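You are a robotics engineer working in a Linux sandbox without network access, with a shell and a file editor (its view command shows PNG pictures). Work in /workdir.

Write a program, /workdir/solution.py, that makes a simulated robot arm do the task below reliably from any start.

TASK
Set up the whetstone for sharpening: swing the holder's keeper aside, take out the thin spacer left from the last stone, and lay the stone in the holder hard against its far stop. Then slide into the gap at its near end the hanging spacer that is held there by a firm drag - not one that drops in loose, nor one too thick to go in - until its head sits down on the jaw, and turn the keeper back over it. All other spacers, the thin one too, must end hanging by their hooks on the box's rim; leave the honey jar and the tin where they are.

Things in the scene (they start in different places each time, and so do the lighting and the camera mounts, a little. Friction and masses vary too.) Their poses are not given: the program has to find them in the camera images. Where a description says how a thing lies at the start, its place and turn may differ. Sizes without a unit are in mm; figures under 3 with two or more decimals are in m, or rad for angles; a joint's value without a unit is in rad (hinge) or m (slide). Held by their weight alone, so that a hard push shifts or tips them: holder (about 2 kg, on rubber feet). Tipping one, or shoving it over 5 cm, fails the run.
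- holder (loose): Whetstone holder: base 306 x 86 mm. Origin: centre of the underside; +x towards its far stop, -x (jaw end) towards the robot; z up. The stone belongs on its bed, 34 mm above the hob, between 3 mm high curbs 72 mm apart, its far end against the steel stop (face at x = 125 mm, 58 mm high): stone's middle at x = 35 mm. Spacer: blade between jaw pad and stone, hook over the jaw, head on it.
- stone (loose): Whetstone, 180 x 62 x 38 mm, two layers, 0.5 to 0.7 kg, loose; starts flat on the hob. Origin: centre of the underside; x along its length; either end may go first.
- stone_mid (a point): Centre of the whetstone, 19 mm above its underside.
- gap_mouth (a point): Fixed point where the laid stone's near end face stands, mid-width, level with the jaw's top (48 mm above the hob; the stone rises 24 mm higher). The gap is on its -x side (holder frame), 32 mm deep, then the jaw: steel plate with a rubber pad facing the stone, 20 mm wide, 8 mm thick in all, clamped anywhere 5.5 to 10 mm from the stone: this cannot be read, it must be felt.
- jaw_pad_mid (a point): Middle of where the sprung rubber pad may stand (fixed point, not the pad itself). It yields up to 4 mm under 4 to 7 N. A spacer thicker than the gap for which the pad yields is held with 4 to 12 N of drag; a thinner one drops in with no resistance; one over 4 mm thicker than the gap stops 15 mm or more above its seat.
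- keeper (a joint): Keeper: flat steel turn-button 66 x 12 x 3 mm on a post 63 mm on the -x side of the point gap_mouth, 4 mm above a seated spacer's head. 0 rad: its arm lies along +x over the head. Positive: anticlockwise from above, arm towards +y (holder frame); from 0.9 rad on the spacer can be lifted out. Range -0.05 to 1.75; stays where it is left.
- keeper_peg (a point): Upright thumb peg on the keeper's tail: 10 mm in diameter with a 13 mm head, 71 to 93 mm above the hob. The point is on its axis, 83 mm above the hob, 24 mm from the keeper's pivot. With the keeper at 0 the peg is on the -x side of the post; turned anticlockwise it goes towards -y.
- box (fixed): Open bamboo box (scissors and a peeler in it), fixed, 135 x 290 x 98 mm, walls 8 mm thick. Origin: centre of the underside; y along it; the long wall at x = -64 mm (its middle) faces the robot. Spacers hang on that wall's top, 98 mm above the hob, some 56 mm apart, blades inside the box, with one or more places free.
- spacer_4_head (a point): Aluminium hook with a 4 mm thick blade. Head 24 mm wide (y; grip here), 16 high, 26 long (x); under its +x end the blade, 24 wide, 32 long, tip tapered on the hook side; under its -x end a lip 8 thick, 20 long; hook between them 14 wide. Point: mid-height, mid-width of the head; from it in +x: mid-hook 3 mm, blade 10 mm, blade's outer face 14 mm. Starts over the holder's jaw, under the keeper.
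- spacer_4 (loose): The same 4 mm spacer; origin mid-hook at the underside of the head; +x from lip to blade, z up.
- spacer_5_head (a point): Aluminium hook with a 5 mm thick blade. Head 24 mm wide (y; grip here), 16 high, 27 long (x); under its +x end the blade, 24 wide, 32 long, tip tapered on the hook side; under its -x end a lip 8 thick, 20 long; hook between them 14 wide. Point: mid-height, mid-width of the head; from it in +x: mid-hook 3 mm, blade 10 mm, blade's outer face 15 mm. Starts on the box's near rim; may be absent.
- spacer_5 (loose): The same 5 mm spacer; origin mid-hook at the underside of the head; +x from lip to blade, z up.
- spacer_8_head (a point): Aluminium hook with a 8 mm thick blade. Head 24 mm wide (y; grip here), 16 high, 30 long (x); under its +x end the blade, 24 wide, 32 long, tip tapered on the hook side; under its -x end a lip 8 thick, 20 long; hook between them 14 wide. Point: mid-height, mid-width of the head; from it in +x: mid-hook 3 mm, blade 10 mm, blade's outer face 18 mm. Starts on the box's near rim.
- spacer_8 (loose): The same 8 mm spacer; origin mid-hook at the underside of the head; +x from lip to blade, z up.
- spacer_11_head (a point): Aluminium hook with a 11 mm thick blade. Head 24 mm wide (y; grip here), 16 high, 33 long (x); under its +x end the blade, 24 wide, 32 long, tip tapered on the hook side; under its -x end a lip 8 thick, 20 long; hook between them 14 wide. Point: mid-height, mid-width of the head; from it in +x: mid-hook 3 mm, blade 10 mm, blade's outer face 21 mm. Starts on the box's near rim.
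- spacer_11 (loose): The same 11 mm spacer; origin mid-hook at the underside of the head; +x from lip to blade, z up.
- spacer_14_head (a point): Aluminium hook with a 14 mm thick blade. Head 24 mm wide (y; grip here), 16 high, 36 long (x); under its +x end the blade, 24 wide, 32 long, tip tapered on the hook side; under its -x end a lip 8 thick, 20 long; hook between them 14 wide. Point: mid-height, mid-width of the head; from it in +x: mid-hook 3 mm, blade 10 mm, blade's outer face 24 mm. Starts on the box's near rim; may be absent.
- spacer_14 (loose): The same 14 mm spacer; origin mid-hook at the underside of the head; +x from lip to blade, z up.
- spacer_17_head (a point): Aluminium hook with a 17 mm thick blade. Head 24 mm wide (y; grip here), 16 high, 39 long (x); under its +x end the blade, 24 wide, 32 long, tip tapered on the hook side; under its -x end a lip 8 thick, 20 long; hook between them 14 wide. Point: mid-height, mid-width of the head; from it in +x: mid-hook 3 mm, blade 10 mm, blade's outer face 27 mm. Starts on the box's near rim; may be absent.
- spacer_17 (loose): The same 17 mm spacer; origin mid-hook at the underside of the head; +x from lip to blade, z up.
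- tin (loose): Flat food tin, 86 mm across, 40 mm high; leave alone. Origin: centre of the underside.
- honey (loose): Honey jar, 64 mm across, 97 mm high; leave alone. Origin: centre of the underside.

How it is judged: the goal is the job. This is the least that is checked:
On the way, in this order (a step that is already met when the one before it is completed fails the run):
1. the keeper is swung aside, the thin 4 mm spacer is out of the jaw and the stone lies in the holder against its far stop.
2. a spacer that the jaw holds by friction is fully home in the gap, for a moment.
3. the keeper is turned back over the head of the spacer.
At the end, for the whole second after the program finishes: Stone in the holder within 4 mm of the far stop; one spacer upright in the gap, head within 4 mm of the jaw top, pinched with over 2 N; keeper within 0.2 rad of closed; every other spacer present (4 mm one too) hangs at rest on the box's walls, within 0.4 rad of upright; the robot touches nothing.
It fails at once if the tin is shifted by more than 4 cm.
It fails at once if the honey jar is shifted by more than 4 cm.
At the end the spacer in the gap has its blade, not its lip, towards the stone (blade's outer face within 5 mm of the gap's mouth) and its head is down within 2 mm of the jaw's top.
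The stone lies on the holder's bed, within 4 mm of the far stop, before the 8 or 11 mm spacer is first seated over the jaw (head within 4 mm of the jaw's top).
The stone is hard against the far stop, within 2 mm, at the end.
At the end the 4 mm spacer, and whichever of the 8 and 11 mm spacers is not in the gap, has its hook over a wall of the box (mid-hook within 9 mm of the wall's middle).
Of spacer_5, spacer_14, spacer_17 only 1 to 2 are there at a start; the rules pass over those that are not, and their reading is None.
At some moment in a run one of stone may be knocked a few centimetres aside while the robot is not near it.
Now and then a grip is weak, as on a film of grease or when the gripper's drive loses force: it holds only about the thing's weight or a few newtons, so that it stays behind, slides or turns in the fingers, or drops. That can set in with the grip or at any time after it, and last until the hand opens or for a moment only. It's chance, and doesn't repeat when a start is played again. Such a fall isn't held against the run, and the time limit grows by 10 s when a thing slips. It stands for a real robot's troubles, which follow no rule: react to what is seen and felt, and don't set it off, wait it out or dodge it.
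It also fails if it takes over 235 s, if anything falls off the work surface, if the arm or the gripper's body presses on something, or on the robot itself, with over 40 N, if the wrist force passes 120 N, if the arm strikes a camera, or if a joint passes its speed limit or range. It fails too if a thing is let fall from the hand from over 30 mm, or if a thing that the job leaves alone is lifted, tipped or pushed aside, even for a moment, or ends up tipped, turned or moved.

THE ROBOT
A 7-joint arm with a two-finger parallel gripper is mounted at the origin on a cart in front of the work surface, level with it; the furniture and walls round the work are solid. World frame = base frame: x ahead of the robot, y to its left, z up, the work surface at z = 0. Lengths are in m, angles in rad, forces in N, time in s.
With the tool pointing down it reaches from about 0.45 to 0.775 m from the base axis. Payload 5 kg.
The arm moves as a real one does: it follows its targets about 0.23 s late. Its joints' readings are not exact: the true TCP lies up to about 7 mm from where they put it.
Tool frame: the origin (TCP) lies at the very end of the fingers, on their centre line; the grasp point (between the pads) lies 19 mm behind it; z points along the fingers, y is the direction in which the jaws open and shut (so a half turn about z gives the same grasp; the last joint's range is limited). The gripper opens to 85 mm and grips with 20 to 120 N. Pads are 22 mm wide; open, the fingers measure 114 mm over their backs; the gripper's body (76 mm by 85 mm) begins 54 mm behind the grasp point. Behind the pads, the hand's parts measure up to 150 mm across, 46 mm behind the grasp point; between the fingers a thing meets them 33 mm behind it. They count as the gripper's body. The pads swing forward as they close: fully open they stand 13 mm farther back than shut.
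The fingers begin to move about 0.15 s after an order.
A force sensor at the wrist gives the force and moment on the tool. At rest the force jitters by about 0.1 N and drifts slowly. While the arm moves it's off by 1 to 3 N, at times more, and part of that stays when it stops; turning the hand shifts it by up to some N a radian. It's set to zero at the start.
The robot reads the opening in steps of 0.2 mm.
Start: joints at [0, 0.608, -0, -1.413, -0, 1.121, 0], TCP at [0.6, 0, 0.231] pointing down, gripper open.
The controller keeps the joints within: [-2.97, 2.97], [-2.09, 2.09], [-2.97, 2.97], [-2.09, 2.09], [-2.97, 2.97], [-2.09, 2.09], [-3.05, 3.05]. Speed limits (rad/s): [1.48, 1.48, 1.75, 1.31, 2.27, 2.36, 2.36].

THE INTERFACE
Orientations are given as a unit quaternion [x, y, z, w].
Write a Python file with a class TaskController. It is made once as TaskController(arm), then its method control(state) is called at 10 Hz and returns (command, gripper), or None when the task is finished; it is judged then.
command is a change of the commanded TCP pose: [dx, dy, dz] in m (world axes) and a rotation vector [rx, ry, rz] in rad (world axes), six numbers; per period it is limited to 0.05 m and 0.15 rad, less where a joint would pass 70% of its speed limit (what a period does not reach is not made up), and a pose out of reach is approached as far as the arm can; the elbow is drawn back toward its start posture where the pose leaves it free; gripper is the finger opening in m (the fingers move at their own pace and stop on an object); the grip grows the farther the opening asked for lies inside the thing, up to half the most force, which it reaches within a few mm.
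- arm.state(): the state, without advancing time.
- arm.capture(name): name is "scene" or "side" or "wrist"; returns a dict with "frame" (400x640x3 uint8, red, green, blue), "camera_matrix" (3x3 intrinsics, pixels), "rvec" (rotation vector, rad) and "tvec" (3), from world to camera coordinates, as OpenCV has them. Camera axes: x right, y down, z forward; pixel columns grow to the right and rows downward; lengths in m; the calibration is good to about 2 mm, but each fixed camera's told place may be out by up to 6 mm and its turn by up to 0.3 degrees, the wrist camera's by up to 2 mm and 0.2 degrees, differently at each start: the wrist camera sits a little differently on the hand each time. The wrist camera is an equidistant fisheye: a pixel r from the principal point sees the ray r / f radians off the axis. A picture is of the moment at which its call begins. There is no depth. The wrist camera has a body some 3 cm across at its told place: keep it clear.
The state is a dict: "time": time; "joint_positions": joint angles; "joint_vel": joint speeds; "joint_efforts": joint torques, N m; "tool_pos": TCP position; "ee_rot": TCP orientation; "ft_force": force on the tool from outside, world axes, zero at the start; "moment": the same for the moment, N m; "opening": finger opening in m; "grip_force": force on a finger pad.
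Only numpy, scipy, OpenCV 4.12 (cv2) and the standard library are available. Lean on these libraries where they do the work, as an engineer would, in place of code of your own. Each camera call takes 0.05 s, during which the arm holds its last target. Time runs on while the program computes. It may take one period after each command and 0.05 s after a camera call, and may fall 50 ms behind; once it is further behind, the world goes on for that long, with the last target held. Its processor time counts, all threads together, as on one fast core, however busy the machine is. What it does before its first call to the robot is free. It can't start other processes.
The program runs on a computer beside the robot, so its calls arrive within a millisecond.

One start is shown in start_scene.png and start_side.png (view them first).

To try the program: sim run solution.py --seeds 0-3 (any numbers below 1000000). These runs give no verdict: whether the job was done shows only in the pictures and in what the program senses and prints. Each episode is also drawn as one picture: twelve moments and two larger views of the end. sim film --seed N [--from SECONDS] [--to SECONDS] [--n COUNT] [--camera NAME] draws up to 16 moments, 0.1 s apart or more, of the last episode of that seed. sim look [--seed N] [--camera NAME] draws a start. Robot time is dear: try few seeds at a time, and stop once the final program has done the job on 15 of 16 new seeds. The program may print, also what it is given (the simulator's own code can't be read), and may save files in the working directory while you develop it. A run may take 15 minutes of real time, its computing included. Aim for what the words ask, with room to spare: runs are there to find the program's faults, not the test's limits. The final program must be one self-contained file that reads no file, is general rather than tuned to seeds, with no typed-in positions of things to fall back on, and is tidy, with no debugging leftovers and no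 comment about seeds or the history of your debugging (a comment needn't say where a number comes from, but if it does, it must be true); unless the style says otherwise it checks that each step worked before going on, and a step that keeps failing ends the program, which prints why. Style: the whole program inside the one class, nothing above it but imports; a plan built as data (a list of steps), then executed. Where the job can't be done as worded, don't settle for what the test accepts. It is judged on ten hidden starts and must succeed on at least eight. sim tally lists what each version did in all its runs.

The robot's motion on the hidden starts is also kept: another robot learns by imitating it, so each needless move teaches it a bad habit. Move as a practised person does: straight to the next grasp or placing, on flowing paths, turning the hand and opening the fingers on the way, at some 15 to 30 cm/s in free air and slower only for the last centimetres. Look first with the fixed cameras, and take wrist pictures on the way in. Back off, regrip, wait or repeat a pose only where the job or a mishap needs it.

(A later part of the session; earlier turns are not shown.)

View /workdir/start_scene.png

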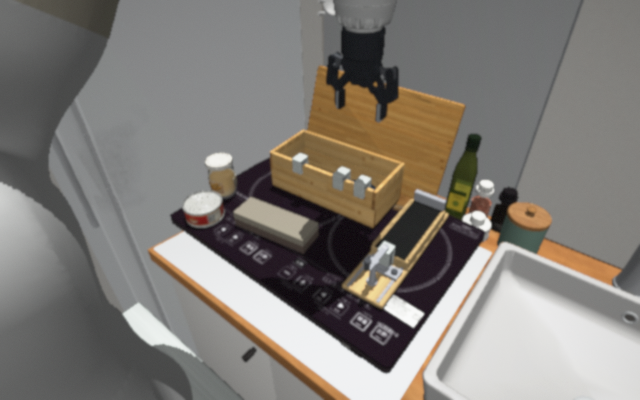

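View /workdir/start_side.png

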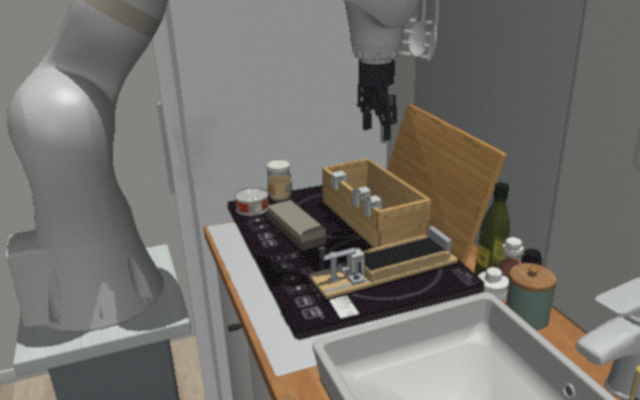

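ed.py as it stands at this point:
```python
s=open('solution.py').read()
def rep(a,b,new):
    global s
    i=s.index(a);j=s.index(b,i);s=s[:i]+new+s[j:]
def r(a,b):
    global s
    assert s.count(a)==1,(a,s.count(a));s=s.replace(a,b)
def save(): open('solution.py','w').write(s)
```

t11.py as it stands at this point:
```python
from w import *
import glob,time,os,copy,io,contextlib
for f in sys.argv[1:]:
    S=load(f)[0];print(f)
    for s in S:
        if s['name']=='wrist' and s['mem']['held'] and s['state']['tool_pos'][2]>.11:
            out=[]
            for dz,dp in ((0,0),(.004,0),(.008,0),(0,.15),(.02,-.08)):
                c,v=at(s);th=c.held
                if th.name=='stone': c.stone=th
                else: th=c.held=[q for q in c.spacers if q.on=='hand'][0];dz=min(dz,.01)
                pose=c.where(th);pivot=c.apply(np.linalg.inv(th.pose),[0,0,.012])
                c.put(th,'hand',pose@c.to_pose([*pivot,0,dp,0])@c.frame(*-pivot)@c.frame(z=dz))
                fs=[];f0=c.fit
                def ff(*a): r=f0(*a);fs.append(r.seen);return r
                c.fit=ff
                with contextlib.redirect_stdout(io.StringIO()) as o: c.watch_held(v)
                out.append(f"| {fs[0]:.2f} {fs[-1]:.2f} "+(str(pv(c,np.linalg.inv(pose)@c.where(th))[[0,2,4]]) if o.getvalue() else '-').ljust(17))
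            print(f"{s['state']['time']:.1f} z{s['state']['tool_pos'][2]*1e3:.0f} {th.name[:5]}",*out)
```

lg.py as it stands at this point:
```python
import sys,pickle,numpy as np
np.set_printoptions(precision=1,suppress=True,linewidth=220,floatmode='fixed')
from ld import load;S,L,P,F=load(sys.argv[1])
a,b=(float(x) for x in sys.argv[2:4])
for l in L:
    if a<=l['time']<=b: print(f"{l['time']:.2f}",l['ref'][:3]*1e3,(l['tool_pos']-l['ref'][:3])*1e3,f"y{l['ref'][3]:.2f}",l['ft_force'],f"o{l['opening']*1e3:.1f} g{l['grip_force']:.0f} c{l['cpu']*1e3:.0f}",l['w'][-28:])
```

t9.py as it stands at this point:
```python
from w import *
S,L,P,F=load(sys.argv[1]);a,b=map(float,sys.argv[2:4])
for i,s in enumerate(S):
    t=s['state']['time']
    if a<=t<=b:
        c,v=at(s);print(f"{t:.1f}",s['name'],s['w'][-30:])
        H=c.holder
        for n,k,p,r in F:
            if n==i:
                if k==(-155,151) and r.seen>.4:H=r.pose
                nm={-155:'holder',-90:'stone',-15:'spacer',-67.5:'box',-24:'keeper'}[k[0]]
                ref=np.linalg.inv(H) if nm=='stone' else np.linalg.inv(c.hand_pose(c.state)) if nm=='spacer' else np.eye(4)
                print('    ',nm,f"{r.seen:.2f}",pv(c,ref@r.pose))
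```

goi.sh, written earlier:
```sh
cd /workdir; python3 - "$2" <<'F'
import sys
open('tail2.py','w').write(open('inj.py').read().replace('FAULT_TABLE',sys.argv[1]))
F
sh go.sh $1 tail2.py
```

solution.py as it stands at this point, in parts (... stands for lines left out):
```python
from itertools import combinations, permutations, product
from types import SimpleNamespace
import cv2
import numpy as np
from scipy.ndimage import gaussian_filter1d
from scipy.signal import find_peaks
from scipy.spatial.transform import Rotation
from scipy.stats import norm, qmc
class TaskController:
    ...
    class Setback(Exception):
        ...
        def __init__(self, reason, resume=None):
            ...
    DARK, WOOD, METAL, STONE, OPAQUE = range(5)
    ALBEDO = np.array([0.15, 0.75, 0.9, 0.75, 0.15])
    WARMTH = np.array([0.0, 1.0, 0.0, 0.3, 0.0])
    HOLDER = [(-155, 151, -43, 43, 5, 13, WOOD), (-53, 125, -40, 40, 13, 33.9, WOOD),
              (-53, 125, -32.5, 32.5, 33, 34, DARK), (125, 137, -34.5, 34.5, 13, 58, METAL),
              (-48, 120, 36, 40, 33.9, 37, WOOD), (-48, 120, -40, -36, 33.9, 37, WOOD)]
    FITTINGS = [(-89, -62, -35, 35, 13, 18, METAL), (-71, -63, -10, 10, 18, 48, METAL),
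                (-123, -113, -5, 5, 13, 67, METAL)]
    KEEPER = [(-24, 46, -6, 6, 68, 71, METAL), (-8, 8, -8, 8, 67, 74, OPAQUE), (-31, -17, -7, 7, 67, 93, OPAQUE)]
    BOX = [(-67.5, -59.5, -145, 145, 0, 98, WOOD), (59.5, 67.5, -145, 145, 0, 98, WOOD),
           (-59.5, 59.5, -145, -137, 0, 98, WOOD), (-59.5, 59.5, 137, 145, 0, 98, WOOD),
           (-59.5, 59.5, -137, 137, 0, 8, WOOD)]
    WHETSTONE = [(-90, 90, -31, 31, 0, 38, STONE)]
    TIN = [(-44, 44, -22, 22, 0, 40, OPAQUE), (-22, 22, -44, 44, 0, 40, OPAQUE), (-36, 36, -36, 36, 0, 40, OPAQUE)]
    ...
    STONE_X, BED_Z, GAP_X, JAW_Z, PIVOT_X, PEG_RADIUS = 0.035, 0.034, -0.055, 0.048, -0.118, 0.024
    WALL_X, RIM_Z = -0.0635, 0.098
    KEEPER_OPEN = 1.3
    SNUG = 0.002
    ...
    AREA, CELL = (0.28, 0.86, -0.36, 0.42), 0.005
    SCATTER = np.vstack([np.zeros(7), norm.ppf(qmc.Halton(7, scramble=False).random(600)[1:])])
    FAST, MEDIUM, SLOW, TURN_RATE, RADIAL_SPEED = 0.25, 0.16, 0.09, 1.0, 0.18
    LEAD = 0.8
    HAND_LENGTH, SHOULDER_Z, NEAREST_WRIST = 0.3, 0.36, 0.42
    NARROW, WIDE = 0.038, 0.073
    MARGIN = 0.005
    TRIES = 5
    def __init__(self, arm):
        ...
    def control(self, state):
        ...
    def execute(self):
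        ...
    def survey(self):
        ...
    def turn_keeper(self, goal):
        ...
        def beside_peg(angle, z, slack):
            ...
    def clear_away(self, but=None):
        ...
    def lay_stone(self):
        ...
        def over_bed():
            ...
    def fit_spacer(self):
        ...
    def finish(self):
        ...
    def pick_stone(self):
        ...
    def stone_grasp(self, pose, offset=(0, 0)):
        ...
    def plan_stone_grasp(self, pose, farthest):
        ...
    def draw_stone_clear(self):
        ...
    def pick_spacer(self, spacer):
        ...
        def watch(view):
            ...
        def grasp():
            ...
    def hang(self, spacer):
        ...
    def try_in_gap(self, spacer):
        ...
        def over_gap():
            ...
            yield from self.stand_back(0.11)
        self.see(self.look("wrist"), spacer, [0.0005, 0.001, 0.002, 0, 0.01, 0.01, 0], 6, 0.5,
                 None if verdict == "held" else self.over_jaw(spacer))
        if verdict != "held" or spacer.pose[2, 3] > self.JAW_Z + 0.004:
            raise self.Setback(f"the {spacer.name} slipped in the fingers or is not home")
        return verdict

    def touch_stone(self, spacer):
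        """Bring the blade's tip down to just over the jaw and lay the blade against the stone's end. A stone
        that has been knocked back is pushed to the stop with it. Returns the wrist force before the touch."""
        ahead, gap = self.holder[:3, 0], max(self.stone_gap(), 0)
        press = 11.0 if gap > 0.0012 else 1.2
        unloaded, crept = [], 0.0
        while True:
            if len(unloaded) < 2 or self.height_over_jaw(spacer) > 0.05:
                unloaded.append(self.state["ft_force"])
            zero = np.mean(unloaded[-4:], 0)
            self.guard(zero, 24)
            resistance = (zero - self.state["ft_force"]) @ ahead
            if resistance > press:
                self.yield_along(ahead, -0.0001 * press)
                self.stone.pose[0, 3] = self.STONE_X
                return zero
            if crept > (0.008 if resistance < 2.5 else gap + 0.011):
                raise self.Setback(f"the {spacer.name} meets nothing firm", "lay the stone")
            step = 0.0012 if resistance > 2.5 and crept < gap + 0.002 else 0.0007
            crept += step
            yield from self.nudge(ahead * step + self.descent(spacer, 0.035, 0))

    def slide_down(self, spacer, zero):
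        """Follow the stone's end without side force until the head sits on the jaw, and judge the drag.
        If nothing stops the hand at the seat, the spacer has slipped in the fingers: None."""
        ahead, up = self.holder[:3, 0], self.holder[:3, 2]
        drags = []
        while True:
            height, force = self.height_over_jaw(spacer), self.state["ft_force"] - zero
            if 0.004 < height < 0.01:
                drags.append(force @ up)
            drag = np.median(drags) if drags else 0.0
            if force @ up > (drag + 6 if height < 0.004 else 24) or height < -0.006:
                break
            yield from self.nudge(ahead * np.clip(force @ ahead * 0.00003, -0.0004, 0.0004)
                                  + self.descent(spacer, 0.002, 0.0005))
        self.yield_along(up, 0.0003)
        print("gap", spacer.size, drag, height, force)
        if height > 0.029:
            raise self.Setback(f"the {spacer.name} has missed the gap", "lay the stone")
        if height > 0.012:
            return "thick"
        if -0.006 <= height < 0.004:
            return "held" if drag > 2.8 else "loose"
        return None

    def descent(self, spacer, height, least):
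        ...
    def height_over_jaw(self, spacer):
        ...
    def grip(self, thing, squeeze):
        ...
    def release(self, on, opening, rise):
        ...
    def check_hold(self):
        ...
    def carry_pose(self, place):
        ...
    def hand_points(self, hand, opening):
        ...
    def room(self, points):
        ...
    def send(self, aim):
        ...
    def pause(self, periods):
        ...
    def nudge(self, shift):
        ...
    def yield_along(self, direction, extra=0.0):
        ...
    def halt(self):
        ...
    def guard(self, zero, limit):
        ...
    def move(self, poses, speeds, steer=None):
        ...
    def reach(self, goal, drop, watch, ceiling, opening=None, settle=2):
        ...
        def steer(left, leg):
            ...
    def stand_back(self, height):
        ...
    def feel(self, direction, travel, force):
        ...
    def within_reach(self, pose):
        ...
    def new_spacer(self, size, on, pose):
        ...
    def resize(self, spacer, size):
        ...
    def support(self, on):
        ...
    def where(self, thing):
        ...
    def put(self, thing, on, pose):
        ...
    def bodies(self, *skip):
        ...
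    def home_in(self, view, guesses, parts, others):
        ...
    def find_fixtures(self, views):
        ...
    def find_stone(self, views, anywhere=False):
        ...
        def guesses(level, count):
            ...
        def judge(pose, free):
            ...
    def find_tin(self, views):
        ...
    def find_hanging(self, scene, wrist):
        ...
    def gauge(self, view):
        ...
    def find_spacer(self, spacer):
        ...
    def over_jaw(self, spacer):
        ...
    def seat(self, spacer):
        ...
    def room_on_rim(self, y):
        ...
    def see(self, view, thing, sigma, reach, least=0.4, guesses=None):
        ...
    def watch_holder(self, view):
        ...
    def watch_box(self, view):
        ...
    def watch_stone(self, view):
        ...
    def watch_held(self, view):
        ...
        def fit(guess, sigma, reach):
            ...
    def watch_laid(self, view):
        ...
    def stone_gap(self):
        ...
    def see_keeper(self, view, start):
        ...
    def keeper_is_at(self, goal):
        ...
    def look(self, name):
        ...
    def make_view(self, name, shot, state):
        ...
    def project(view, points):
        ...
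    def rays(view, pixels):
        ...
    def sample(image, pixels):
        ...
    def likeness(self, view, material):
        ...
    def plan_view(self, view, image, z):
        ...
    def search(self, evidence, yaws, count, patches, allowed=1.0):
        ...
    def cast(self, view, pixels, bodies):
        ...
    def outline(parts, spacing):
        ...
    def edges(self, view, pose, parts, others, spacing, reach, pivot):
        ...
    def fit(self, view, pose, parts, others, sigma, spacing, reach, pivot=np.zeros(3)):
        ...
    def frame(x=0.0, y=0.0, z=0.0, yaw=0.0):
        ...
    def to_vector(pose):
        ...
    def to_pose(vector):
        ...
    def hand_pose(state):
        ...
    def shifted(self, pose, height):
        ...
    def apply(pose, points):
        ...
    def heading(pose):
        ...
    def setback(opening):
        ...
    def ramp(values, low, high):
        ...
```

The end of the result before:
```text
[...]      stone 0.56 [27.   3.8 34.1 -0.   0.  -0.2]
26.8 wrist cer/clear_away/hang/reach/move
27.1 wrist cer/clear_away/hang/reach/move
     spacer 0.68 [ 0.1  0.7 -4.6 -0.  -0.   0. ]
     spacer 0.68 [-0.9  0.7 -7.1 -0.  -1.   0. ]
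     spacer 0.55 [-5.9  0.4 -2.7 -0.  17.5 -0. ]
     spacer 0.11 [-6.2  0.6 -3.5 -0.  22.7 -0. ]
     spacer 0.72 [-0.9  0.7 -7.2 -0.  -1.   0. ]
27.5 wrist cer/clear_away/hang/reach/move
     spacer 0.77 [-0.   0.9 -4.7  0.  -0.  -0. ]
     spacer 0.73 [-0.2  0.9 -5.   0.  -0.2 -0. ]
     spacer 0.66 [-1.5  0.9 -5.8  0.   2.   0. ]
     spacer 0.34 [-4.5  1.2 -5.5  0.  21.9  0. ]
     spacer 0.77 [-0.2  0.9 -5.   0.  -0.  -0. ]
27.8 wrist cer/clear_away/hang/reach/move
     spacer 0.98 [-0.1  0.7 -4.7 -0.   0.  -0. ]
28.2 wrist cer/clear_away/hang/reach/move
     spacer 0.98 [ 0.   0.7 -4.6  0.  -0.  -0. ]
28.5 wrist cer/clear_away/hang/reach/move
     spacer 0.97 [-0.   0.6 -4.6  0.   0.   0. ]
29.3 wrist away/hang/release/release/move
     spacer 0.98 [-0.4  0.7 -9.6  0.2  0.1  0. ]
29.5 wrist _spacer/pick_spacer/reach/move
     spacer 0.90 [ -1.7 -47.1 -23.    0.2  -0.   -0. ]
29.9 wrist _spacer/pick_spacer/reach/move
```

```bash
cd /workdir && python3 - <<'E'
from ed import *
r('[(0.004, 0), (0, 0.2), (0, 0.4)]','[(0.004, 0), (0, 0.2)]')
r('''for guess in guesses),
                    key=lambda result: result.seen)
''','''for guess in guesses),
                    key=lambda result: result.seen * result.points)
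''')
r('''        if moved.seen > max(0.85, still.seen + 0.18) and self.apply(moved.pose - pose, pivot)[2] < 0.003:
''','''        if (moved.seen > max(0.85, still.seen + 0.18) and moved.seen * moved.points > 1.1 * still.seen * still.points
                and self.apply(moved.pose - pose, pivot)[2] < 0.003):
''')
r('''        """Bring the blade's tip down to just over the jaw and lay the blade against the stone's end. A stone
        that has been knocked back is pushed to the stop with it. Returns the wrist force before the touch."""''','''        """Bring the blade's tip down to just over the jaw and press the stone against the stop with the blade,
        which also brings it home if it has been knocked back. Returns the wrist force before the touch."""''')
r('''        press = 11.0 if gap > 0.0012 else 1.2
''','')
r('''            if resistance > press:
                self.yield_along(ahead, -0.0001 * press)
''','''            if resistance > 10:
                self.yield_along(ahead, -0.001)
''')
r('''            self.guard(zero, 24)
''','''            self.guard(zero, 30)
''')
r('return "held" if drag > 2.8 else "loose"','return "held" if drag > self.firm_drag else "loose"')
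r('''        self.keeper = 0.0
''','''        self.keeper = 0.0
        self.firm_drag = 3.7        # N; less is accepted only once no spacer has reached it
''')
r('''                    spacer.verdict = None
''','''                    spacer.verdict = None
                self.firm_drag = 2.5
''')
r('def touch_stone','def press_stone');r('self.touch_stone','self.press_stone')
save()
E
python3 t11.py 31673 31488 | cut -c1-150 | grep -v stone
sh goi.sh 101,104,105,106 "{'31673':[('shove',0,0,0,0)]}"
```

```text
31673
6.9 z132 4 mm  | 0.31 0.56 -                 | 0.19 0.54 -                 | 0.23 0.41 -                 | 0.52 0.57 -                 | 0.15 0.43 -  
7.2 z159 4 mm  | 0.59 0.77 -                 | 0.37 0.76 -                 | 0.41 0.76 -                 | 0.49 0.79 -                 | 0.35 0.70 -  
7.6 z160 4 mm  | 0.62 0.85 -                 | 0.63 0.85 -                 | 0.58 0.81 -                 | 0.44 0.86 [-1.7 -2.2  2.9]  | 0.31 0.78 -  
8.0 z157 4 mm  | 0.60 0.60 -                 | 0.58 0.60 -                 | 0.58 0.58 -                 | 0.60 0.66 -                 | 0.25 0.91 [ 0
8.4 z153 4 mm  | 0.38 0.38 -                 | 0.38 0.38 -                 | 0.33 0.38 -                 | 0.38 0.38 -                 | 0.25 0.46 -  
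8.7 z133 4 mm  | 0.00 0.07 -                 | 0.00 0.35 -                 | 0.00 0.05 -                 | 0.05 0.25 -                 | 0.25 0.47 -  
9.0 z119 4 mm  | 0.05 0.05 -                 | 0.05 0.35 -                 | 0.00 0.32 -                 | 0.05 0.51 -                 | 0.14 0.51 -  
9.3 z138 4 mm  | 0.58 0.60 -                 | 0.63 0.63 -                 | 0.58 0.58 -                 | 0.56 0.70 -                 | 0.19 0.33 -  
9.8 z128 4 mm  | 0.65 0.65 -                 | 0.58 0.65 -                 | 0.63 0.63 -                 | 0.65 0.42 -                 | 0.14 0.63 -  
10.0 z115 4 mm  | 0.00 0.12 -                 | 0.05 0.35 -                 | 0.05 0.45 -                 | 0.00 0.19 -                 | 0.22 0.39 - 
10.4 z136 4 mm  | 0.60 0.60 -                 | 0.58 0.60 -                 | 0.58 0.63 -                 | 0.60 0.65 -                 | 0.34 0.63 - 
10.7 z127 4 mm  | 0.65 0.65 -                 | 0.63 0.65 -                 | 0.63 0.63 -                 | 0.65 0.42 -                 | 0.07 0.63 - 
31488
6.6 z128 4 mm  | 0.57 0.67 -                 | 0.48 0.72 -                 | 0.42 0.70 -                 | 0.43 0.65 -                 | 0.33 0.63 -  
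7.0 z158 4 mm  | 0.63 0.66 -                 | 0.34 0.66 -                 | 0.24 0.67 -                 | 0.34 0.65 -                 | 0.41 0.65 -  
7.3 z160 4 mm  | 0.85 0.85 -                 | 0.48 0.87 [-0.3 -1.   0.8]  | 0.60 0.89 [-0.1 -0.6  1. ]  | 0.34 0.89 [-0.8 -2.2  0.6]  | 0.47 0.85 [0.
7.7 z160 4 mm  | 0.86 0.86 -                 | 0.57 0.94 [-0.3 -1.1  0.8]  | 0.65 0.94 [-0.2 -0.7  0.9]  | 0.50 0.95 [-0.8 -2.1  0.6]  | 0.54 0.93 [0.
8.0 z159 4 mm  | 0.95 0.95 -                 | 0.61 0.97 [-0.5 -1.3  0.8]  | 0.66 0.97 [-0.2 -0.7  1. ]  | 0.53 0.96 [-0.9 -2.2  0.7]  | 0.55 0.89 [0.
8.4 z153 4 mm  | 0.71 0.92 [-1.  -2.5  0.8]  | 0.57 0.91 [-0.7 -1.8  0.8]  | 0.43 0.77 -                 | 0.42 0.92 [-1.1 -2.7  0.7]  | 0.51 0.76 -  
8.7 z132 4 mm  | 1.00 1.00 -                 | 0.58 1.00 [ 0.2  0.3 -0.2]  | 0.52 1.00 [ 0.3  0.6 -0.1]  | 0.55 1.00 [-0.2 -0.7 -0.3]  | 0.66 1.00 [0.
20.6 z115 8 mm  | 0.99 0.99 -                 | 0.55 1.00 [-0.5 -1.3  0.3]  | 0.52 1.00 [-0.4 -1.   0.4]  | 0.42 1.00 [-0.8 -1.8  0.3]  | 0.51 0.96 [0
20.9 z151 8 mm  | 0.92 0.92 -                 | 0.46 0.93 [-0.6 -1.3  0.4]  | 0.49 0.94 [-0.3 -0.8  0.5]  | 0.41 0.90 [-1.  -2.2  0.3]  | 0.66 0.83 - 
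21.3 z160 8 mm  | 0.91 0.91 -                 | 0.48 0.92 [-0.4 -1.   0.3]  | 0.48 0.91 [-0.2 -0.6  0.3]  | 0.39 0.92 [-0.8 -1.9  0.2]  | 0.56 0.80 - 
21.6 z160 8 mm  | 0.94 0.94 -                 | 0.53 0.95 [-0.3 -0.8  0.3]  | 0.53 0.94 [ 0.1 -0.   0.4]  | 0.29 0.95 [-0.7 -1.6  0.2]  | 0.61 0.88 [0
22.0 z156 8 mm  | 0.74 0.90 -                 | 0.44 0.90 [-1.2 -2.2  0.7]  | 0.44 0.90 [-1.  -1.9  0.6]  | 0.50 0.90 [-1.6 -3.2  0.6]  | 0.45 0.65 - 
22.3 z128 8 mm  | 0.60 0.73 -                 | 0.39 0.72 -                 | 0.27 0.71 -                 | 0.48 0.74 -                 | 0.43 0.59 - 
24.3 z146 8 mm  | 0.30 0.77 -                 | 0.17 0.75 -                 | 0.25 0.78 -                 | 0.50 0.77 -                 | 0.29 0.46 - 
24.7 z160 8 mm  | 0.22 0.94 [-2.9 -2.6  6.8]  | 0.19 0.94 [-3.2 -3.2  6.6]  | 0.21 0.91 [-2.2 -0.9  6.9]  | 0.69 0.93 [-3.1 -3.   6.7]  | 0.27 0.77 - 
25.1 z160 8 mm  | 0.99 0.99 -                 | 0.70 0.99 [0.1 0.4 0.2]     | 0.52 0.99 [0.3 0.7 0.1]     | 0.42 0.99 [-0.2 -0.6 -0.1]  | 0.67 0.99 [0
25.4 z157 8 mm  | 0.89 0.89 -                 | 0.55 0.89 [-0.1  0.1  0.4]  | 0.28 0.88 [0.  0.4 0.4]     | 0.51 0.85 -                 | 0.43 0.89 [0
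25.8 z135 8 mm  | 1.00 1.00 -                 | 0.70 1.00 [0.  0.5 0.4]     | 0.50 1.00 [0.2 0.9 0.4]     | 0.38 1.00 [-0.3 -0.3  0.3]  | 0.65 1.00 [0
28.2 z142 8 mm  | 0.92 0.92 -                 | 0.47 0.91 [-0.5 -1.1  0.3]  | 0.46 0.91 [-0.3 -0.8  0.4]  | 0.42 0.92 [-0.7 -1.7  0.3]  | 0.52 0.91 [ 
28.6 z160 8 mm  | 0.90 0.90 -                 | 0.54 0.90 [-0.4 -0.9  0.5]  | 0.43 0.90 [-0.3 -0.6  0.6]  | 0.33 0.90 [-0.7 -1.5  0.4]  | 0.52 0.85 - 
28.9 z160 8 mm  | 0.98 0.98 -                 | 0.58 0.97 [-0.2 -0.7  0.3]  | 0.51 0.98 [-0.  -0.3  0.4]  | 0.47 0.98 [-0.5 -1.3  0.3]  | 0.54 0.96 [0
29.3 z157 8 mm  | 0.65 0.74 -                 | 0.40 0.72 -                 | 0.31 0.71 -                 | 0.44 0.74 -                 | 0.35 0.74 - 
29.6 z129 8 mm  | 0.65 0.68 -                 | 0.39 0.68 -                 | 0.25 0.67 -                 | 0.38 0.71 -                 | 0.41 0.56 - 
31.6 z145 8 mm  | 0.33 0.80 -                 | 0.20 0.76 -                 | 0.25 0.45 -                 | 0.50 0.80 -                 | 0.30 0.43 - 
32.0 z160 8 mm  | 0.29 0.95 [-3.8 -2.4  6. ]  | 0.21 0.96 [-3.8 -2.4  6. ]  | 0.11 0.95 [-3.3 -1.3  6.3]  | 0.59 0.95 [-3.9 -2.6  6.1]  | 0.24 0.62 - 
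32.3 z160 8 mm  | 0.99 0.99 -                 | 0.70 1.00 [0.1 0.4 0.2]     | 0.59 1.00 [0.3 0.8 0.2]     | 0.39 0.92 [-6.2  1.7 20. ]  | 0.63 0.97 [0
32.7 z157 8 mm  | 0.94 0.94 -                 | 0.56 0.94 [-0.2 -0.3  0.4]  | 0.27 0.94 [-0.1  0.1  0.5]  | 0.52 0.91 [-6.2  1.6 20. ]  | 0.48 0.95 [-
33.0 z135 8 mm  | 1.00 1.00 -                 | 0.69 1.00 [0.1 0.2 0.1]     | 0.48 1.00 [0.2 0.5 0.1]     | 0.38 1.00 [-0.3 -0.8 -0.1]  | 0.62 1.00 [0
35.5 z142 8 mm  | 0.91 0.91 -                 | 0.47 0.91 [-0.3 -1.1 -0.2]  | 0.43 0.91 [-0.2 -1.  -0.1]  | 0.39 0.91 [-0.7 -2.  -0.3]  | 0.48 0.91 [-
35.8 z160 8 mm  | 0.91 0.91 -                 | 0.45 0.91 [-0.3 -1.  -0.1]  | 0.40 0.91 [-0.2 -0.7 -0.1]  | 0.22 0.92 [-0.8 -2.  -0.1]  | 0.40 0.91 [0
36.2 z160 8 mm  | 0.95 0.95 -                 | 0.56 0.96 [-0.2 -0.9 -0.3]  | 0.51 0.96 [-0.  -0.6 -0.2]  | 0.32 0.96 [-0.6 -1.9 -0.5]  | 0.52 0.95 [ 
36.5 z157 8 mm  | 0.69 0.69 -                 | 0.31 0.69 -                 | 0.34 0.69 -                 | 0.52 0.66 -                 | 0.26 0.55 - 
36.9 z129 8 mm  | 0.64 0.69 -                 | 0.27 0.68 -                 | 0.26 0.68 -                 | 0.42 0.73 -                 | 0.32 0.56 - 
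seed 101: ran (63.15 s, 0.3 s of it while the program computed)
  peaks (forces smoothed over 0.04 s; joint_speed as a share of its limit): {'wrist_N': 32.35, 'joint_speed': 0.5}
  printed:
    log 31673
    fix 0.8228 0.8275 0.8058
    stone 2.9666 1 [ 0.4252  0.0821  0.      1.7753 -0.      0.    ]
    keeper 1.2358 0.7447
    slid 7.55 0.6139 0.8584 [-0.0015  0.0004 -0.0017  0.0005  0.0494  0.    ]
    gap 8 0.2506 -0.0005 [-2.54    1.2402 14.1873]
      weak 33.5 11 mm spacer 21.9 0.023408
    37.5 s, fit a spacer: the 11 mm spacer meets nothing firm
    slid 39.25 0.3497 1.0 [-0.0041 -0.0001 -0.0004  0.0007  0.1241  0.0001]
    gap 11 4.2647 -0.0004 [-1.2769  0.3469 12.8462]
    keeper 0.0267 0.8929
    end gap 0.4 [(4, 'box'), (17, 'box'), (8, 'box'), (14, 'box'), (11, 'holder')]
seed 104: ran (54.09 s, 0.54 s of it while the program computed)
  peaks (forces smoothed over 0.04 s; joint_speed as a share of its limit): {'wrist_N': 51.95, 'joint_speed': 0.4}
  printed:
    log 29965
    fix 0.744 0.7644 0.75
    stone 2.8127 1 [ 0.407   0.0748 -0.      1.5636  0.      0.    ]
    keeper 1.2224 0.6847
    gap 8 2.7473 0.0041 [-7.6153  3.0574 44.0893]
    26.3 s, fit a spacer: the 8 mm spacer slipped in the fingers or is not home
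      weak 27.7 8 mm spacer 14.8 0.023562
    29.5 s, fit a spacer: the 8 mm spacer meets nothing firm
    slid 30.5333 0.3509 0.8852 [-0.003   0.      0.0008  0.0005  0.1536  0.0001]
    gap 8 2.3914 0.0005 [-0.2562  0.7465  8.7165]
    gap 11 6.2397 0.0002 [-3.3136  1.1856 22.6007]
    keeper 0.0257 0.9375
    end gap -0.3 [(4, 'box'), (8, 'box'), (11, 'holder'), (5, 'box'), (14, 'box')]
seed 105: ran (42.65 s, 0.35 s of it while the program computed)
  peaks (forces smoothed over 0.04 s; joint_speed as a share of its limit): {'wrist_N': 35.76, 'joint_speed': 0.39}
  printed:
    log 32309
    fix 0.857 0.8285 0.8045
    stone 2.8584 1 [ 0.4044  0.0839  0.      1.5468  0.     -0.    ]
    keeper 1.3411 0.7027
    gap 8 2.2942 0.0 [0.0807 0.7017 9.275 ]
    gap 11 5.6486 0.0007 [-1.7893  0.815  15.8013]
    keeper -0.0254 0.9191
    end gap -0.7 [(4, 'box'), (17, 'box'), (11, 'holder'), (8, 'box')]
seed 106: ran (40.92 s, 0.67 s of it while the program computed)
  peaks (forces smoothed over 0.04 s; joint_speed as a share of its limit): {'wrist_N': 33.01, 'joint_speed': 0.44}
  printed:
    log 31598
    fix 0.7044 0.731 0.8704
    stone 3.4148 1 [ 0.4714  0.0585 -0.      1.5231 -0.     -0.    ]
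    keeper 1.276 0.6596
      weak 6.4 4 mm spacer 8.0 0.023716
    gap 8 3.299 0.0017 [-0.1178  0.6206 14.5732]
    gap 11 7.2517 0.0003 [-4.9755  1.102  28.957 ]
    keeper -0.013 0.9259
    end gap -0.3 [(4, 'box'), (8, 'box'), (14, 'box'), (17, 'box'), (11, 'holder')]
seed 101 drawn, picture: /workdir/pics/film_102_101.png
seed 104 drawn, picture: /workdir/pics/film_102_104.png
seed 105 drawn, picture: /workdir/pics/film_102_105.png
seed 106 drawn, picture: /workdir/pics/film_102_106.png
4 run
```

```bash
cd /workdir && python3 lg.py 32309 21 25.5 | cut -c1-140; python3 t9.py 32309 25 28 | grep -v "box\|-[0-9][0-9]\.[0-9]  " | head -20; python3 lg.py 31673 22 31 | cut -c1-140 | grep "press\|slide"; python3 t9.py 31673 22 37.5 | grep -A1 "holder" | grep stone
```

```text
21.04 [577.9 179.3 101.0] [-0.1  0.2  1.9] y0.02 [ 0.1  0.2 -0.4] o38.0 g0 c1 pacer/pick_spacer/grip/pause
21.14 [577.9 179.3 101.0] [-0.0  0.1  0.7] y0.02 [ 0.1 -0.2 -0.3] o32.0 g0 c0 pacer/pick_spacer/grip/pause
21.24 [577.9 179.3 116.8] [  0.0   0.1 -15.3] y0.02 [-3.0 -0.8 10.2] o22.9 g36 c0 spacer/try_in_gap/reach/move
21.34 [577.9 179.3 132.5] [ -0.1   0.0 -30.4] y0.02 [ 0.2  0.3 -1.6] o22.9 g36 c0 spacer/try_in_gap/reach/move
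21.44 [577.2 177.0 147.2] [  0.6   2.3 -41.0] y0.02 [-0.0  0.1 -1.7] o22.9 g36 c0 spacer/try_in_gap/reach/move
21.54 [572.2 159.9 155.6] [  5.7  19.2 -40.6] y0.02 [ 0.4  0.0 -1.4] o22.9 g36 c0 spacer/try_in_gap/reach/move
21.64 [566.2 139.7 160.0] [ 11.4  38.2 -32.5] y0.02 [ 0.5  1.2 -0.9] o22.9 g36 c90 spacer/try_in_gap/reach/move
21.79 [559.3 115.9 160.1] [ 16.4  54.6 -15.9] y0.02 [ 0.2  0.5 -0.3] o22.9 g36 c0 spacer/try_in_gap/reach/move
21.89 [552.3  92.1 160.2] [20.3 67.6 -8.2] y0.02 [ 1.0  1.6 -0.2] o22.9 g36 c0 spacer/try_in_gap/reach/move
21.99 [545.2  68.4 160.2] [22.8 74.3 -3.4] y0.02 [ 1.0  1.0 -1.3] o22.9 g36 c82 spacer/try_in_gap/reach/move
22.14 [538.2  44.6 160.2] [21.9 70.3 -0.4] y0.02 [ 0.6 -0.1  0.1] o22.9 g36 c0 spacer/try_in_gap/reach/move
22.24 [531.1  20.8 160.2] [23.2 74.6 -0.1] y0.01 [ 0.7 -0.0 -0.3] o22.9 g36 c1 spacer/try_in_gap/reach/move
22.34 [524.0  -2.9 160.2] [24.3 76.8  0.1] y0.01 [-0.3 -0.2 -0.7] o22.9 g36 c130 spacer/try_in_gap/reach/move
22.49 [516.9 -26.6 160.2] [22.3 70.5  0.1] y0.01 [ 0.1  1.0 -0.8] o22.9 g36 c0 spacer/try_in_gap/reach/move
22.59 [509.9 -50.4 160.2] [23.4 74.4  0.0] y0.01 [-0.3  0.2 -0.9] o22.9 g36 c0 spacer/try_in_gap/reach/move
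22.69 [502.5 -74.4 160.0] [24.5 77.1  0.2] y0.01 [ 0.4  0.5 -0.0] o22.9 g36 c100 spacer/try_in_gap/reach/move
22.84 [495.5 -98.2 160.0] [22.5 70.8  0.2] y0.01 [-0.2  0.9  0.0] o22.9 g36 c0 spacer/try_in_gap/reach/move
22.94 [ 488.4 -122.0  160.0] [23.6 74.8  0.2] y0.01 [-0.5  0.6 -0.7] o22.9 g36 c1 spacer/try_in_gap/reach/move
23.04 [ 481.1 -145.4  160.0] [24.5 76.7  0.1] y0.01 [ 0.4  0.4 -0.7] o22.9 g36 c138 spacer/try_in_gap/reach/move
23.19 [ 477.9 -156.4  149.0] [18.6 57.5 11.0] y0.01 [ 0.5  0.2 -1.3] o22.9 g36 c0 spacer/try_in_gap/reach/move
23.29 [ 475.1 -165.9  136.8] [15.7 48.0 22.6] y0.01 [ 0.2 -0.2 -0.1] o22.9 g36 c0 spacer/try_in_gap/reach/move
23.39 [ 472.2 -173.9  124.6] [13.1 38.4 31.7] y0.00 [-0.2 -0.9  0.6] o22.9 g36 c114 spacer/try_in_gap/reach/move
23.54 [ 472.1 -174.5  115.5] [ 7.0 19.5 31.9] y0.00 [ 0.1 -0.9 -0.1] o22.9 g36 c0 spacer/try_in_gap/reach/move
23.64 [ 472.1 -174.5  106.7] [ 4.2 11.1 31.9] y0.00 [ 0.1 -0.5 -0.0] o22.9 g36 c0 spacer/try_in_gap/reach/move
23.74 [ 472.1 -173.8   97.9] [ 2.2  4.5 30.9] y0.00 [-0.1 -0.8 -0.7] o22.9 g36 c107 spacer/try_in_gap/reach/move
23.89 [ 472.8 -173.8   94.9] [-0.2  0.0 21.0] y0.00 [ 0.2 -0.4 -0.7] o22.9 g36 c0 try_in_gap/press_stone/nudge
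23.99 [ 473.5 -173.8   91.9] [-1.2 -0.5 16.6] y0.00 [ 0.2  0.1 -0.7] o22.9 g36 c0 try_in_gap/press_stone/nudge
24.09 [ 474.2 -173.8   89.4] [-1.8 -0.4 12.7] y0.00 [-0.2 -0.4 -1.2] o22.9 g36 c0 try_in_gap/press_stone/nudge
24.19 [ 474.9 -173.8   88.2] [-2.2 -0.2  8.9] y0.00 [ 0.0  0.3 -0.8] o22.9 g36 c0 try_in_gap/press_stone/nudge
24.29 [ 475.6 -173.8   87.5] [-2.3 -0.1  6.0] y0.00 [ 0.2 -0.1 -1.0] o22.9 g36 c1 try_in_gap/press_stone/nudge
24.39 [ 476.3 -173.8   87.2] [-2.4 -0.0  3.8] y0.00 [ 0.2 -0.3 -0.9] o22.9 g36 c0 try_in_gap/press_stone/nudge
24.49 [ 477.0 -173.8   87.1] [-2.4 -0.0  2.2] y0.00 [ 0.2 -0.3 -0.8] o22.9 g36 c0 try_in_gap/press_stone/nudge
24.59 [ 477.7 -173.8   87.0] [-2.4 -0.0  1.2] y0.00 [ 0.1 -0.1 -0.9] o22.9 g36 c0 try_in_gap/press_stone/nudge
24.69 [ 478.4 -173.8   87.0] [-2.6  0.0  0.6] y0.00 [-3.9  0.0  1.7] o22.9 g36 c0 try_in_gap/press_stone/nudge
24.79 [ 479.1 -173.8   86.9] [-3.0  0.1  0.2] y0.00 [-7.8  0.0  4.2] o22.9 g36 c0 try_in_gap/press_stone/nudge
24.89 [ 474.9 -173.8   83.9] [1.4 0.1 3.0] y0.00 [-13.5  -0.1   8.0] o22.9 g37 c1 /try_in_gap/slide_down/nudge
24.99 [ 474.5 -173.8   80.9] [1.9 0.1 5.7] y0.00 [-14.1  -0.1   9.1] o22.9 g37 c0 /try_in_gap/slide_down/nudge
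25.09 [ 474.3 -173.8   77.9] [1.7 0.1 7.9] y0.00 [-6.7  0.3  3.7] o22.9 g36 c0 /try_in_gap/slide_down/nudge
25.19 [ 474.3 -173.8   74.9] [1.4 0.0 9.2] y0.00 [-0.9 -0.2 -0.3] o22.9 g36 c0 /try_in_gap/slide_down/nudge
25.29 [ 474.3 -173.8   71.9] [ 0.9 -0.0  9.8] y0.00 [-0.3 -0.3 -0.4] o22.9 g36 c0 /try_in_gap/slide_down/nudge
25.39 [ 474.3 -173.8   68.9] [ 0.5 -0.0 10.0] y0.00 [-0.3  0.1 -0.7] o22.9 g36 c0 /try_in_gap/slide_down/nudge
25.49 [ 474.3 -173.8   65.9] [ 0.2 -0.0 10.0] y0.00 [-0.1  0.1 -0.9] o22.9 g36 c1 /try_in_gap/slide_down/nudge
27.3 wrist cer/clear_away/hang/reach/move
27.6 wrist cer/clear_away/hang/reach/move
     spacer 0.54 [ 0.2 -1.  -4.7  0.   0.   0. ]
     spacer 0.58 [ 0.3 -1.1 -8.4  0.  -4.5 -0. ]
     spacer 0.68 [-2.  -1.2 -6.9  0.   2.9  0. ]
     spacer 0.53 [ 0.2 -1.1 -8.6  0.  -4.6 -0. ]
28.0 wrist cer/clear_away/hang/reach/move
     spacer 0.72 [ 0.2 -1.  -4.7  0.   0.   0. ]
     spacer 0.69 [-0.6 -1.1 -6.3  0.   0.2  0. ]
     spacer 0.78 [-1.2 -0.6 -6.9  0.   0.3  0. ]
     spacer 0.71 [-0.6 -1.1 -6.1  0.   0.2  0. ]
24.60 [ 434.3 -197.8   96.1] [-0.6  0.6 21.0] y0.02 [-0.5 -0.8 -0.6] o22.9 g35 c1 try_in_gap/press_stone/nudge
24.70 [ 435.0 -197.8   93.1] [-1.5 -0.2 16.6] y0.02 [ 0.1 -0.4 -0.7] o22.9 g35 c0 try_in_gap/press_stone/nudge
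24.80 [ 435.7 -197.7   90.6] [-2.0 -0.3 12.6] y0.02 [-0.3  0.1 -1.4] o22.9 g35 c0 try_in_gap/press_stone/nudge
24.90 [ 436.4 -197.7   89.3] [-2.2 -0.2  8.9] y0.02 [ 0.1 -0.0 -0.9] o22.9 g35 c0 try_in_gap/press_stone/nudge
25.00 [ 437.1 -197.7   88.7] [-2.3 -0.1  6.0] y0.02 [-0.5 -0.3 -0.7] o22.9 g35 c0 try_in_gap/press_stone/nudge
25.10 [ 438.3 -197.7   88.4] [-3.0 -0.1  3.8] y0.02 [-3.4 -0.0  1.6] o22.9 g35 c0 try_in_gap/press_stone/nudge
25.20 [ 439.5 -197.7   88.2] [-3.9 -0.0  2.1] y0.02 [-8.6 -0.4  4.8] o22.9 g36 c0 try_in_gap/press_stone/nudge
25.30 [ 440.7 -197.6   88.2] [-4.3 -0.0  1.1] y0.02 [-8.0 -0.5  4.2] o22.9 g36 c1 try_in_gap/press_stone/nudge
25.40 [ 441.9 -197.6   88.1] [-4.6 -0.0  0.6] y0.02 [-7.7 -0.6  4.2] o22.9 g36 c0 try_in_gap/press_stone/nudge
25.50 [ 442.6 -197.6   88.1] [-4.1 -0.0  0.3] y0.02 [-7.7 -0.4  4.3] o22.9 g36 c1 try_in_gap/press_stone/nudge
25.60 [ 443.3 -197.6   88.1] [-3.7 -0.0  0.1] y0.02 [-7.4 -0.2  4.4] o22.9 g36 c0 try_in_gap/press_stone/nudge
25.70 [ 444.0 -197.6   88.1] [-3.3 -0.0  0.0] y0.02 [-8.1 -0.3  4.3] o22.9 g36 c0 try_in_gap/press_stone/nudge
25.80 [ 444.7 -197.5   88.1] [-3.1  0.0 -0.0] y0.02 [-7.9 -0.3  4.7] o22.9 g36 c0 try_in_gap/press_stone/nudge
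25.90 [ 440.9 -197.6   85.1] [1.3 0.1 2.9] y0.02 [-11.5  -0.7   7.0] o22.9 g36 c0 /try_in_gap/slide_down/nudge
26.00 [ 440.5 -197.6   82.1] [1.8 0.1 5.7] y0.02 [-12.1  -1.1   7.1] o22.9 g36 c0 /try_in_gap/slide_down/nudge
26.10 [ 440.4 -197.6   79.1] [1.6 0.1 7.9] y0.02 [-5.7 -0.0  2.8] o22.9 g36 c0 /try_in_gap/slide_down/nudge
26.20 [ 440.4 -197.6   76.1] [1.3 0.0 9.3] y0.02 [-0.1 -0.2 -0.7] o22.9 g35 c0 /try_in_gap/slide_down/nudge
26.30 [ 440.4 -197.6   73.1] [0.8 0.0 9.8] y0.02 [-0.3 -0.1 -0.9] o22.9 g35 c0 /try_in_gap/slide_down/nudge
26.40 [ 440.4 -197.6   70.1] [ 0.4 -0.0 10.0] y0.02 [-0.3  0.0 -0.7] o22.9 g35 c0 /try_in_gap/slide_down/nudge
26.50 [ 440.4 -197.6   67.1] [ 0.2 -0.0 10.0] y0.02 [-0.0 -0.1 -0.7] o22.9 g35 c0 /try_in_gap/slide_down/nudge
26.60 [ 440.3 -197.6   64.1] [ 0.1 -0.0 10.1] y0.02 [-0.6 -0.0 -0.6] o22.9 g35 c0 /try_in_gap/slide_down/nudge
26.70 [ 440.4 -197.6   61.1] [ 0.0 -0.0 10.1] y0.02 [-0.1 -0.1 -0.8] o22.9 g35 c0 /try_in_gap/slide_down/nudge
26.80 [ 440.3 -197.6   58.1] [ 0.0 -0.0 10.1] y0.02 [-0.4 -0.0 -0.5] o22.9 g35 c0 /try_in_gap/slide_down/nudge
26.90 [ 440.3 -197.6   56.6] [ 0.0 -0.0  8.6] y0.02 [-0.7 -0.1 -0.4] o22.9 g35 c1 /try_in_gap/slide_down/nudge
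27.00 [ 440.3 -197.6   55.8] [0.0 0.0 6.4] y0.02 [-0.2 -0.3 -0.7] o22.9 g35 c1 /try_in_gap/slide_down/nudge
27.10 [ 440.3 -197.6   55.3] [-0.0  0.0  4.4] y0.02 [ 0.0  0.2 -0.5] o22.9 g35 c0 /try_in_gap/slide_down/nudge
27.20 [ 440.3 -197.6   54.8] [-0.0  0.0  2.9] y0.02 [-0.2  0.2 -0.8] o22.9 g35 c0 /try_in_gap/slide_down/nudge
27.30 [ 440.3 -197.6   54.3] [-0.0  0.0  2.2] y0.02 [-0.1 -0.2 -0.8] o22.9 g35 c1 /try_in_gap/slide_down/nudge
27.40 [ 440.3 -197.6   53.8] [-0.0  0.0  1.9] y0.02 [-0.1 -0.2 -0.6] o22.9 g35 c0 /try_in_gap/slide_down/nudge
27.50 [ 440.3 -197.6   53.3] [-0.0  0.0  1.7] y0.02 [-0.2 -0.0 -0.6] o22.9 g35 c1 /try_in_gap/slide_down/nudge
27.60 [ 440.3 -197.6   52.8] [-0.0  0.0  1.7] y0.02 [-0.2  0.0 -0.8] o22.9 g35 c0 /try_in_gap/slide_down/nudge
27.70 [ 440.3 -197.6   52.3] [-0.0  0.0  1.7] y0.02 [-0.2 -0.1 -0.7] o22.9 g35 c0 /try_in_gap/slide_down/nudge
27.80 [ 440.3 -197.6   51.8] [-0.0  0.0  1.7] y0.02 [-0.2 -0.2 -0.8] o22.9 g35 c1 /try_in_gap/slide_down/nudge
27.90 [ 440.3 -197.6   51.3] [-0.0  0.0  1.7] y0.02 [-0.3 -0.1 -0.7] o22.9 g35 c1 /try_in_gap/slide_down/nudge
     stone 0.67 [28.3  3.4 33.8  0.  -0.  -0. ]
     stone 0.57 [28.3  3.5 33.8 -0.1 -0.  -0. ]
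     stone 0.85 [28.6  4.1 33.6 -0.2  0.1  0.6]
     stone 0.80 [28.7  4.  33.6 -0.2  0.1  0.3]
     stone 0.88 [28.8  2.5 33.1 -0.2  0.2 -0.4]
     stone 0.88 [29.   2.5 32.8 -0.1  0.  -0.2]
     stone 0.97 [29.7  3.3 33.5  0.1  0.   0. ]
     stone 0.00 [35.   3.3 34.   0.1  0.   0. ]
     stone 0.00 [35.   3.3 34.   0.1  0.   0. ]
     stone 0.62 [26.1  3.1 32.8 -0.1 -0.2 -0.5]
     stone 0.59 [25.9  4.5 33.2 -0.1 -0.1 -0.2]
     stone 0.86 [25.7  5.  33.  -0.1 -0.1  0.3]
     stone 0.79 [25.7  5.1 33.2 -0.1 -0.   0.3]
     stone 0.81 [25.6  5.2 32.6 -0.1  0.1  0.6]
     stone 0.68 [26.4  4.9 33.  -0.  -0.1  0.2]
     stone 0.97 [26.2  5.2 32.5  0.1 -0.2  0.1]
```

```bash
cd /workdir && python3 - <<'E'
from ed import *
rep('    def press_stone','    def slide_down','''    def touch_stone(self, spacer):
        """Bring the blade's tip down to just over the jaw and lay the blade against the stone's end. A stone
        that has been knocked is pressed back to the stop with it. Returns the wrist force before the touch."""
        ahead, up, gap = self.holder[:3, 0], self.holder[:3, 2], max(self.stone_gap(), 0)
        knocked = gap > 0.0012 or abs(self.stone.pose[1, 3]) > 0.0022
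        unloaded, crept = [], 0.0
        while True:
            if len(unloaded) < 2 or self.height_over_jaw(spacer) > 0.05:
                unloaded.append(self.state["ft_force"])
            zero = np.mean(unloaded[-4:], 0)
            self.guard(zero, 30)
            force = self.state["ft_force"] - zero
            if -force @ ahead > (12 if knocked else 1.2):
                self.yield_along(ahead)
                self.stone.pose[0, 3] = self.STONE_X
                return zero
            pushing = -force @ ahead > 2.5
            if crept > (gap + 0.011 if pushing else 0.008):
                raise self.Setback(f"the {spacer.name} meets nothing firm", "lay the stone")
            step = 0.0012 if pushing and crept < gap + 0.002 else 0.0007
            crept += step
            rise = up * (force @ up) * 0.00002 if pushing else self.descent(spacer, 0.035, 0)
            yield from self.nudge(ahead * step + rise)

''')
r('self.press_stone','self.touch_stone')
save()
E
sh goi.sh 101,104,105,107 "{'31673':[('shove',0,0,0,0)],'32309':[('shove',0,0,0,0)]}"
```

```text
seed 101: ran (45.96 s, 0.31 s of it while the program computed)
  peaks (forces smoothed over 0.04 s; joint_speed as a share of its limit): {'wrist_N': 32.39, 'joint_speed': 0.51}
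  printed:
    log 31673
    fix 0.8228 0.8275 0.8058
    stone 2.9666 1 [ 0.4252  0.0821  0.      1.7753 -0.      0.    ]
    keeper 1.236 0.744
      weak 6.7 4 mm spacer 6.3 0.023716
    slid 7.5083 0.2545 0.8627 [-0.0026  0.0004 -0.0067  0.0008  0.1056  0.0001]
    gap 8 -0.0468 -0.0002 [-2.0495  0.9295 10.7904]
      weak 30.4 8 mm spacer 13.2 0.023562
    gap 11 4.8293 -0.0012 [-2.6663  1.3599 17.6421]
    keeper 0.0237 0.8929
    end gap 0.7 [(4, 'box'), (17, 'box'), (8, 'box'), (14, 'box'), (11, 'holder')]
seed 104: ran (61.41 s, 0.31 s of it while the program computed)
  peaks (forces smoothed over 0.04 s; joint_speed as a share of its limit): {'wrist_N': 34.18, 'joint_speed': 0.4}
  printed:
    log 29965
    fix 0.744 0.7644 0.75
    stone 2.8127 1 [ 0.407   0.0748 -0.      1.5636  0.      0.    ]
    keeper 1.2215 0.652
      weak 22.4 8 mm spacer 17.1 0.023562
    23.9 s, fit a spacer: the 8 mm spacer meets nothing firm
    slid 24.8583 0.4372 0.8832 [-0.0031 -0.     -0.0021  0.0007  0.0948  0.0001]
    31.0 s, fit a spacer: the 8 mm spacer meets nothing firm
    gap 8 0.5178 0.0006 [-3.0372  0.7469 16.7774]
      weak 51.7 11 mm spacer 7.2 0.02387
    slid 52.3583 0.6575 0.8873 [-0.     -0.     -0.0045  0.0004  0.0006  0.    ]
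    gap 11 7.5133 0.0003 [-2.994   0.8985 25.2223]
    keeper 0.0281 0.9351
    end gap -0.5 [(4, 'box'), (8, 'box'), (11, 'holder'), (5, 'box'), (14, 'box')]
seed 105: ran (67.48 s, 2.83 s of it while the program computed)
  peaks (forces smoothed over 0.04 s; joint_speed as a share of its limit): {'wrist_N': 35.91, 'joint_speed': 0.51}
  printed:
    log 32309
    fix 0.857 0.8285 0.8045
    stone 2.8584 1 [ 0.4044  0.0839  0.      1.5468  0.     -0.    ]
    keeper 1.3411 0.6769
    26.0 s, fit a spacer: the 8 mm spacer meets nothing firm
    slid 27.6167 0.2087 0.9948 [-0.0063 -0.      0.      0.0006  0.2137  0.0001]
    stone 2.027 32 [ 0.5778 -0.1246  0.0336  2.8038 -0.0131  0.3426]
    30.7 s, lay the stone: the stone is not where it was
    stone 2.0126 32 [ 0.5715 -0.1111  0.0313  2.6079  0.0126  0.356 ]
    32.8 s, lay the stone: the stone is not where it was
    stone 1.9339 32 [ 0.5794 -0.1033  0.026   2.5849  0.2003  0.0921]
    34.4 s, lay the stone: the stone is not where it was
    stone 3.3514 32 [ 0.5802 -0.1     0.0238  2.3845  0.1951  0.2425]
    gap 8 2.0456 -0.0003 [-1.4118  0.6644 10.1883]
    gap 11 7.2828 -0.0006 [-5.0617  1.6625 29.7124]
    keeper -0.0287 0.851
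    end gap -0.3 [(4, 'box'), (17, 'box'), (11, 'holder'), (8, 'box')]
seed 107: ran (11.45 s, 0.45 s of it while the program computed)
  peaks (forces smoothed over 0.04 s; joint_speed as a share of its limit): {'wrist_N': 10.57, 'joint_speed': 0.41}
  printed:
    log 31024
    fix 0.8979 0.821 0.7466
    stone 3.049 1 [ 0.4201  0.0697  0.      1.6803  0.     -0.    ]
    keeper 1.2789 0.7057
    9.3 s, lay the stone: there is no room for the hand at the stone
    9.4 s, lay the stone: there is no room for the hand at the stone
    9.5 s, lay the stone: there is no room for the hand at the stone
    9.5 s, lay the stone: there is no room for the hand at the stone
    9.7 s, lay the stone: there is no room for the hand at the stone
    Giving up: could not lay the stone.
    end gap inf [(4, 'box'), (5, 'box'), (11, 'box'), (8, 'box'), (14, 'box')]
seed 101 drawn, picture: /workdir/pics/film_106_101.png
seed 104 drawn, picture: /workdir/pics/film_106_104.png
seed 105 drawn, picture: /workdir/pics/film_106_105.png
seed 107 drawn, picture: /workdir/pics/film_106_107.png
4 run
```

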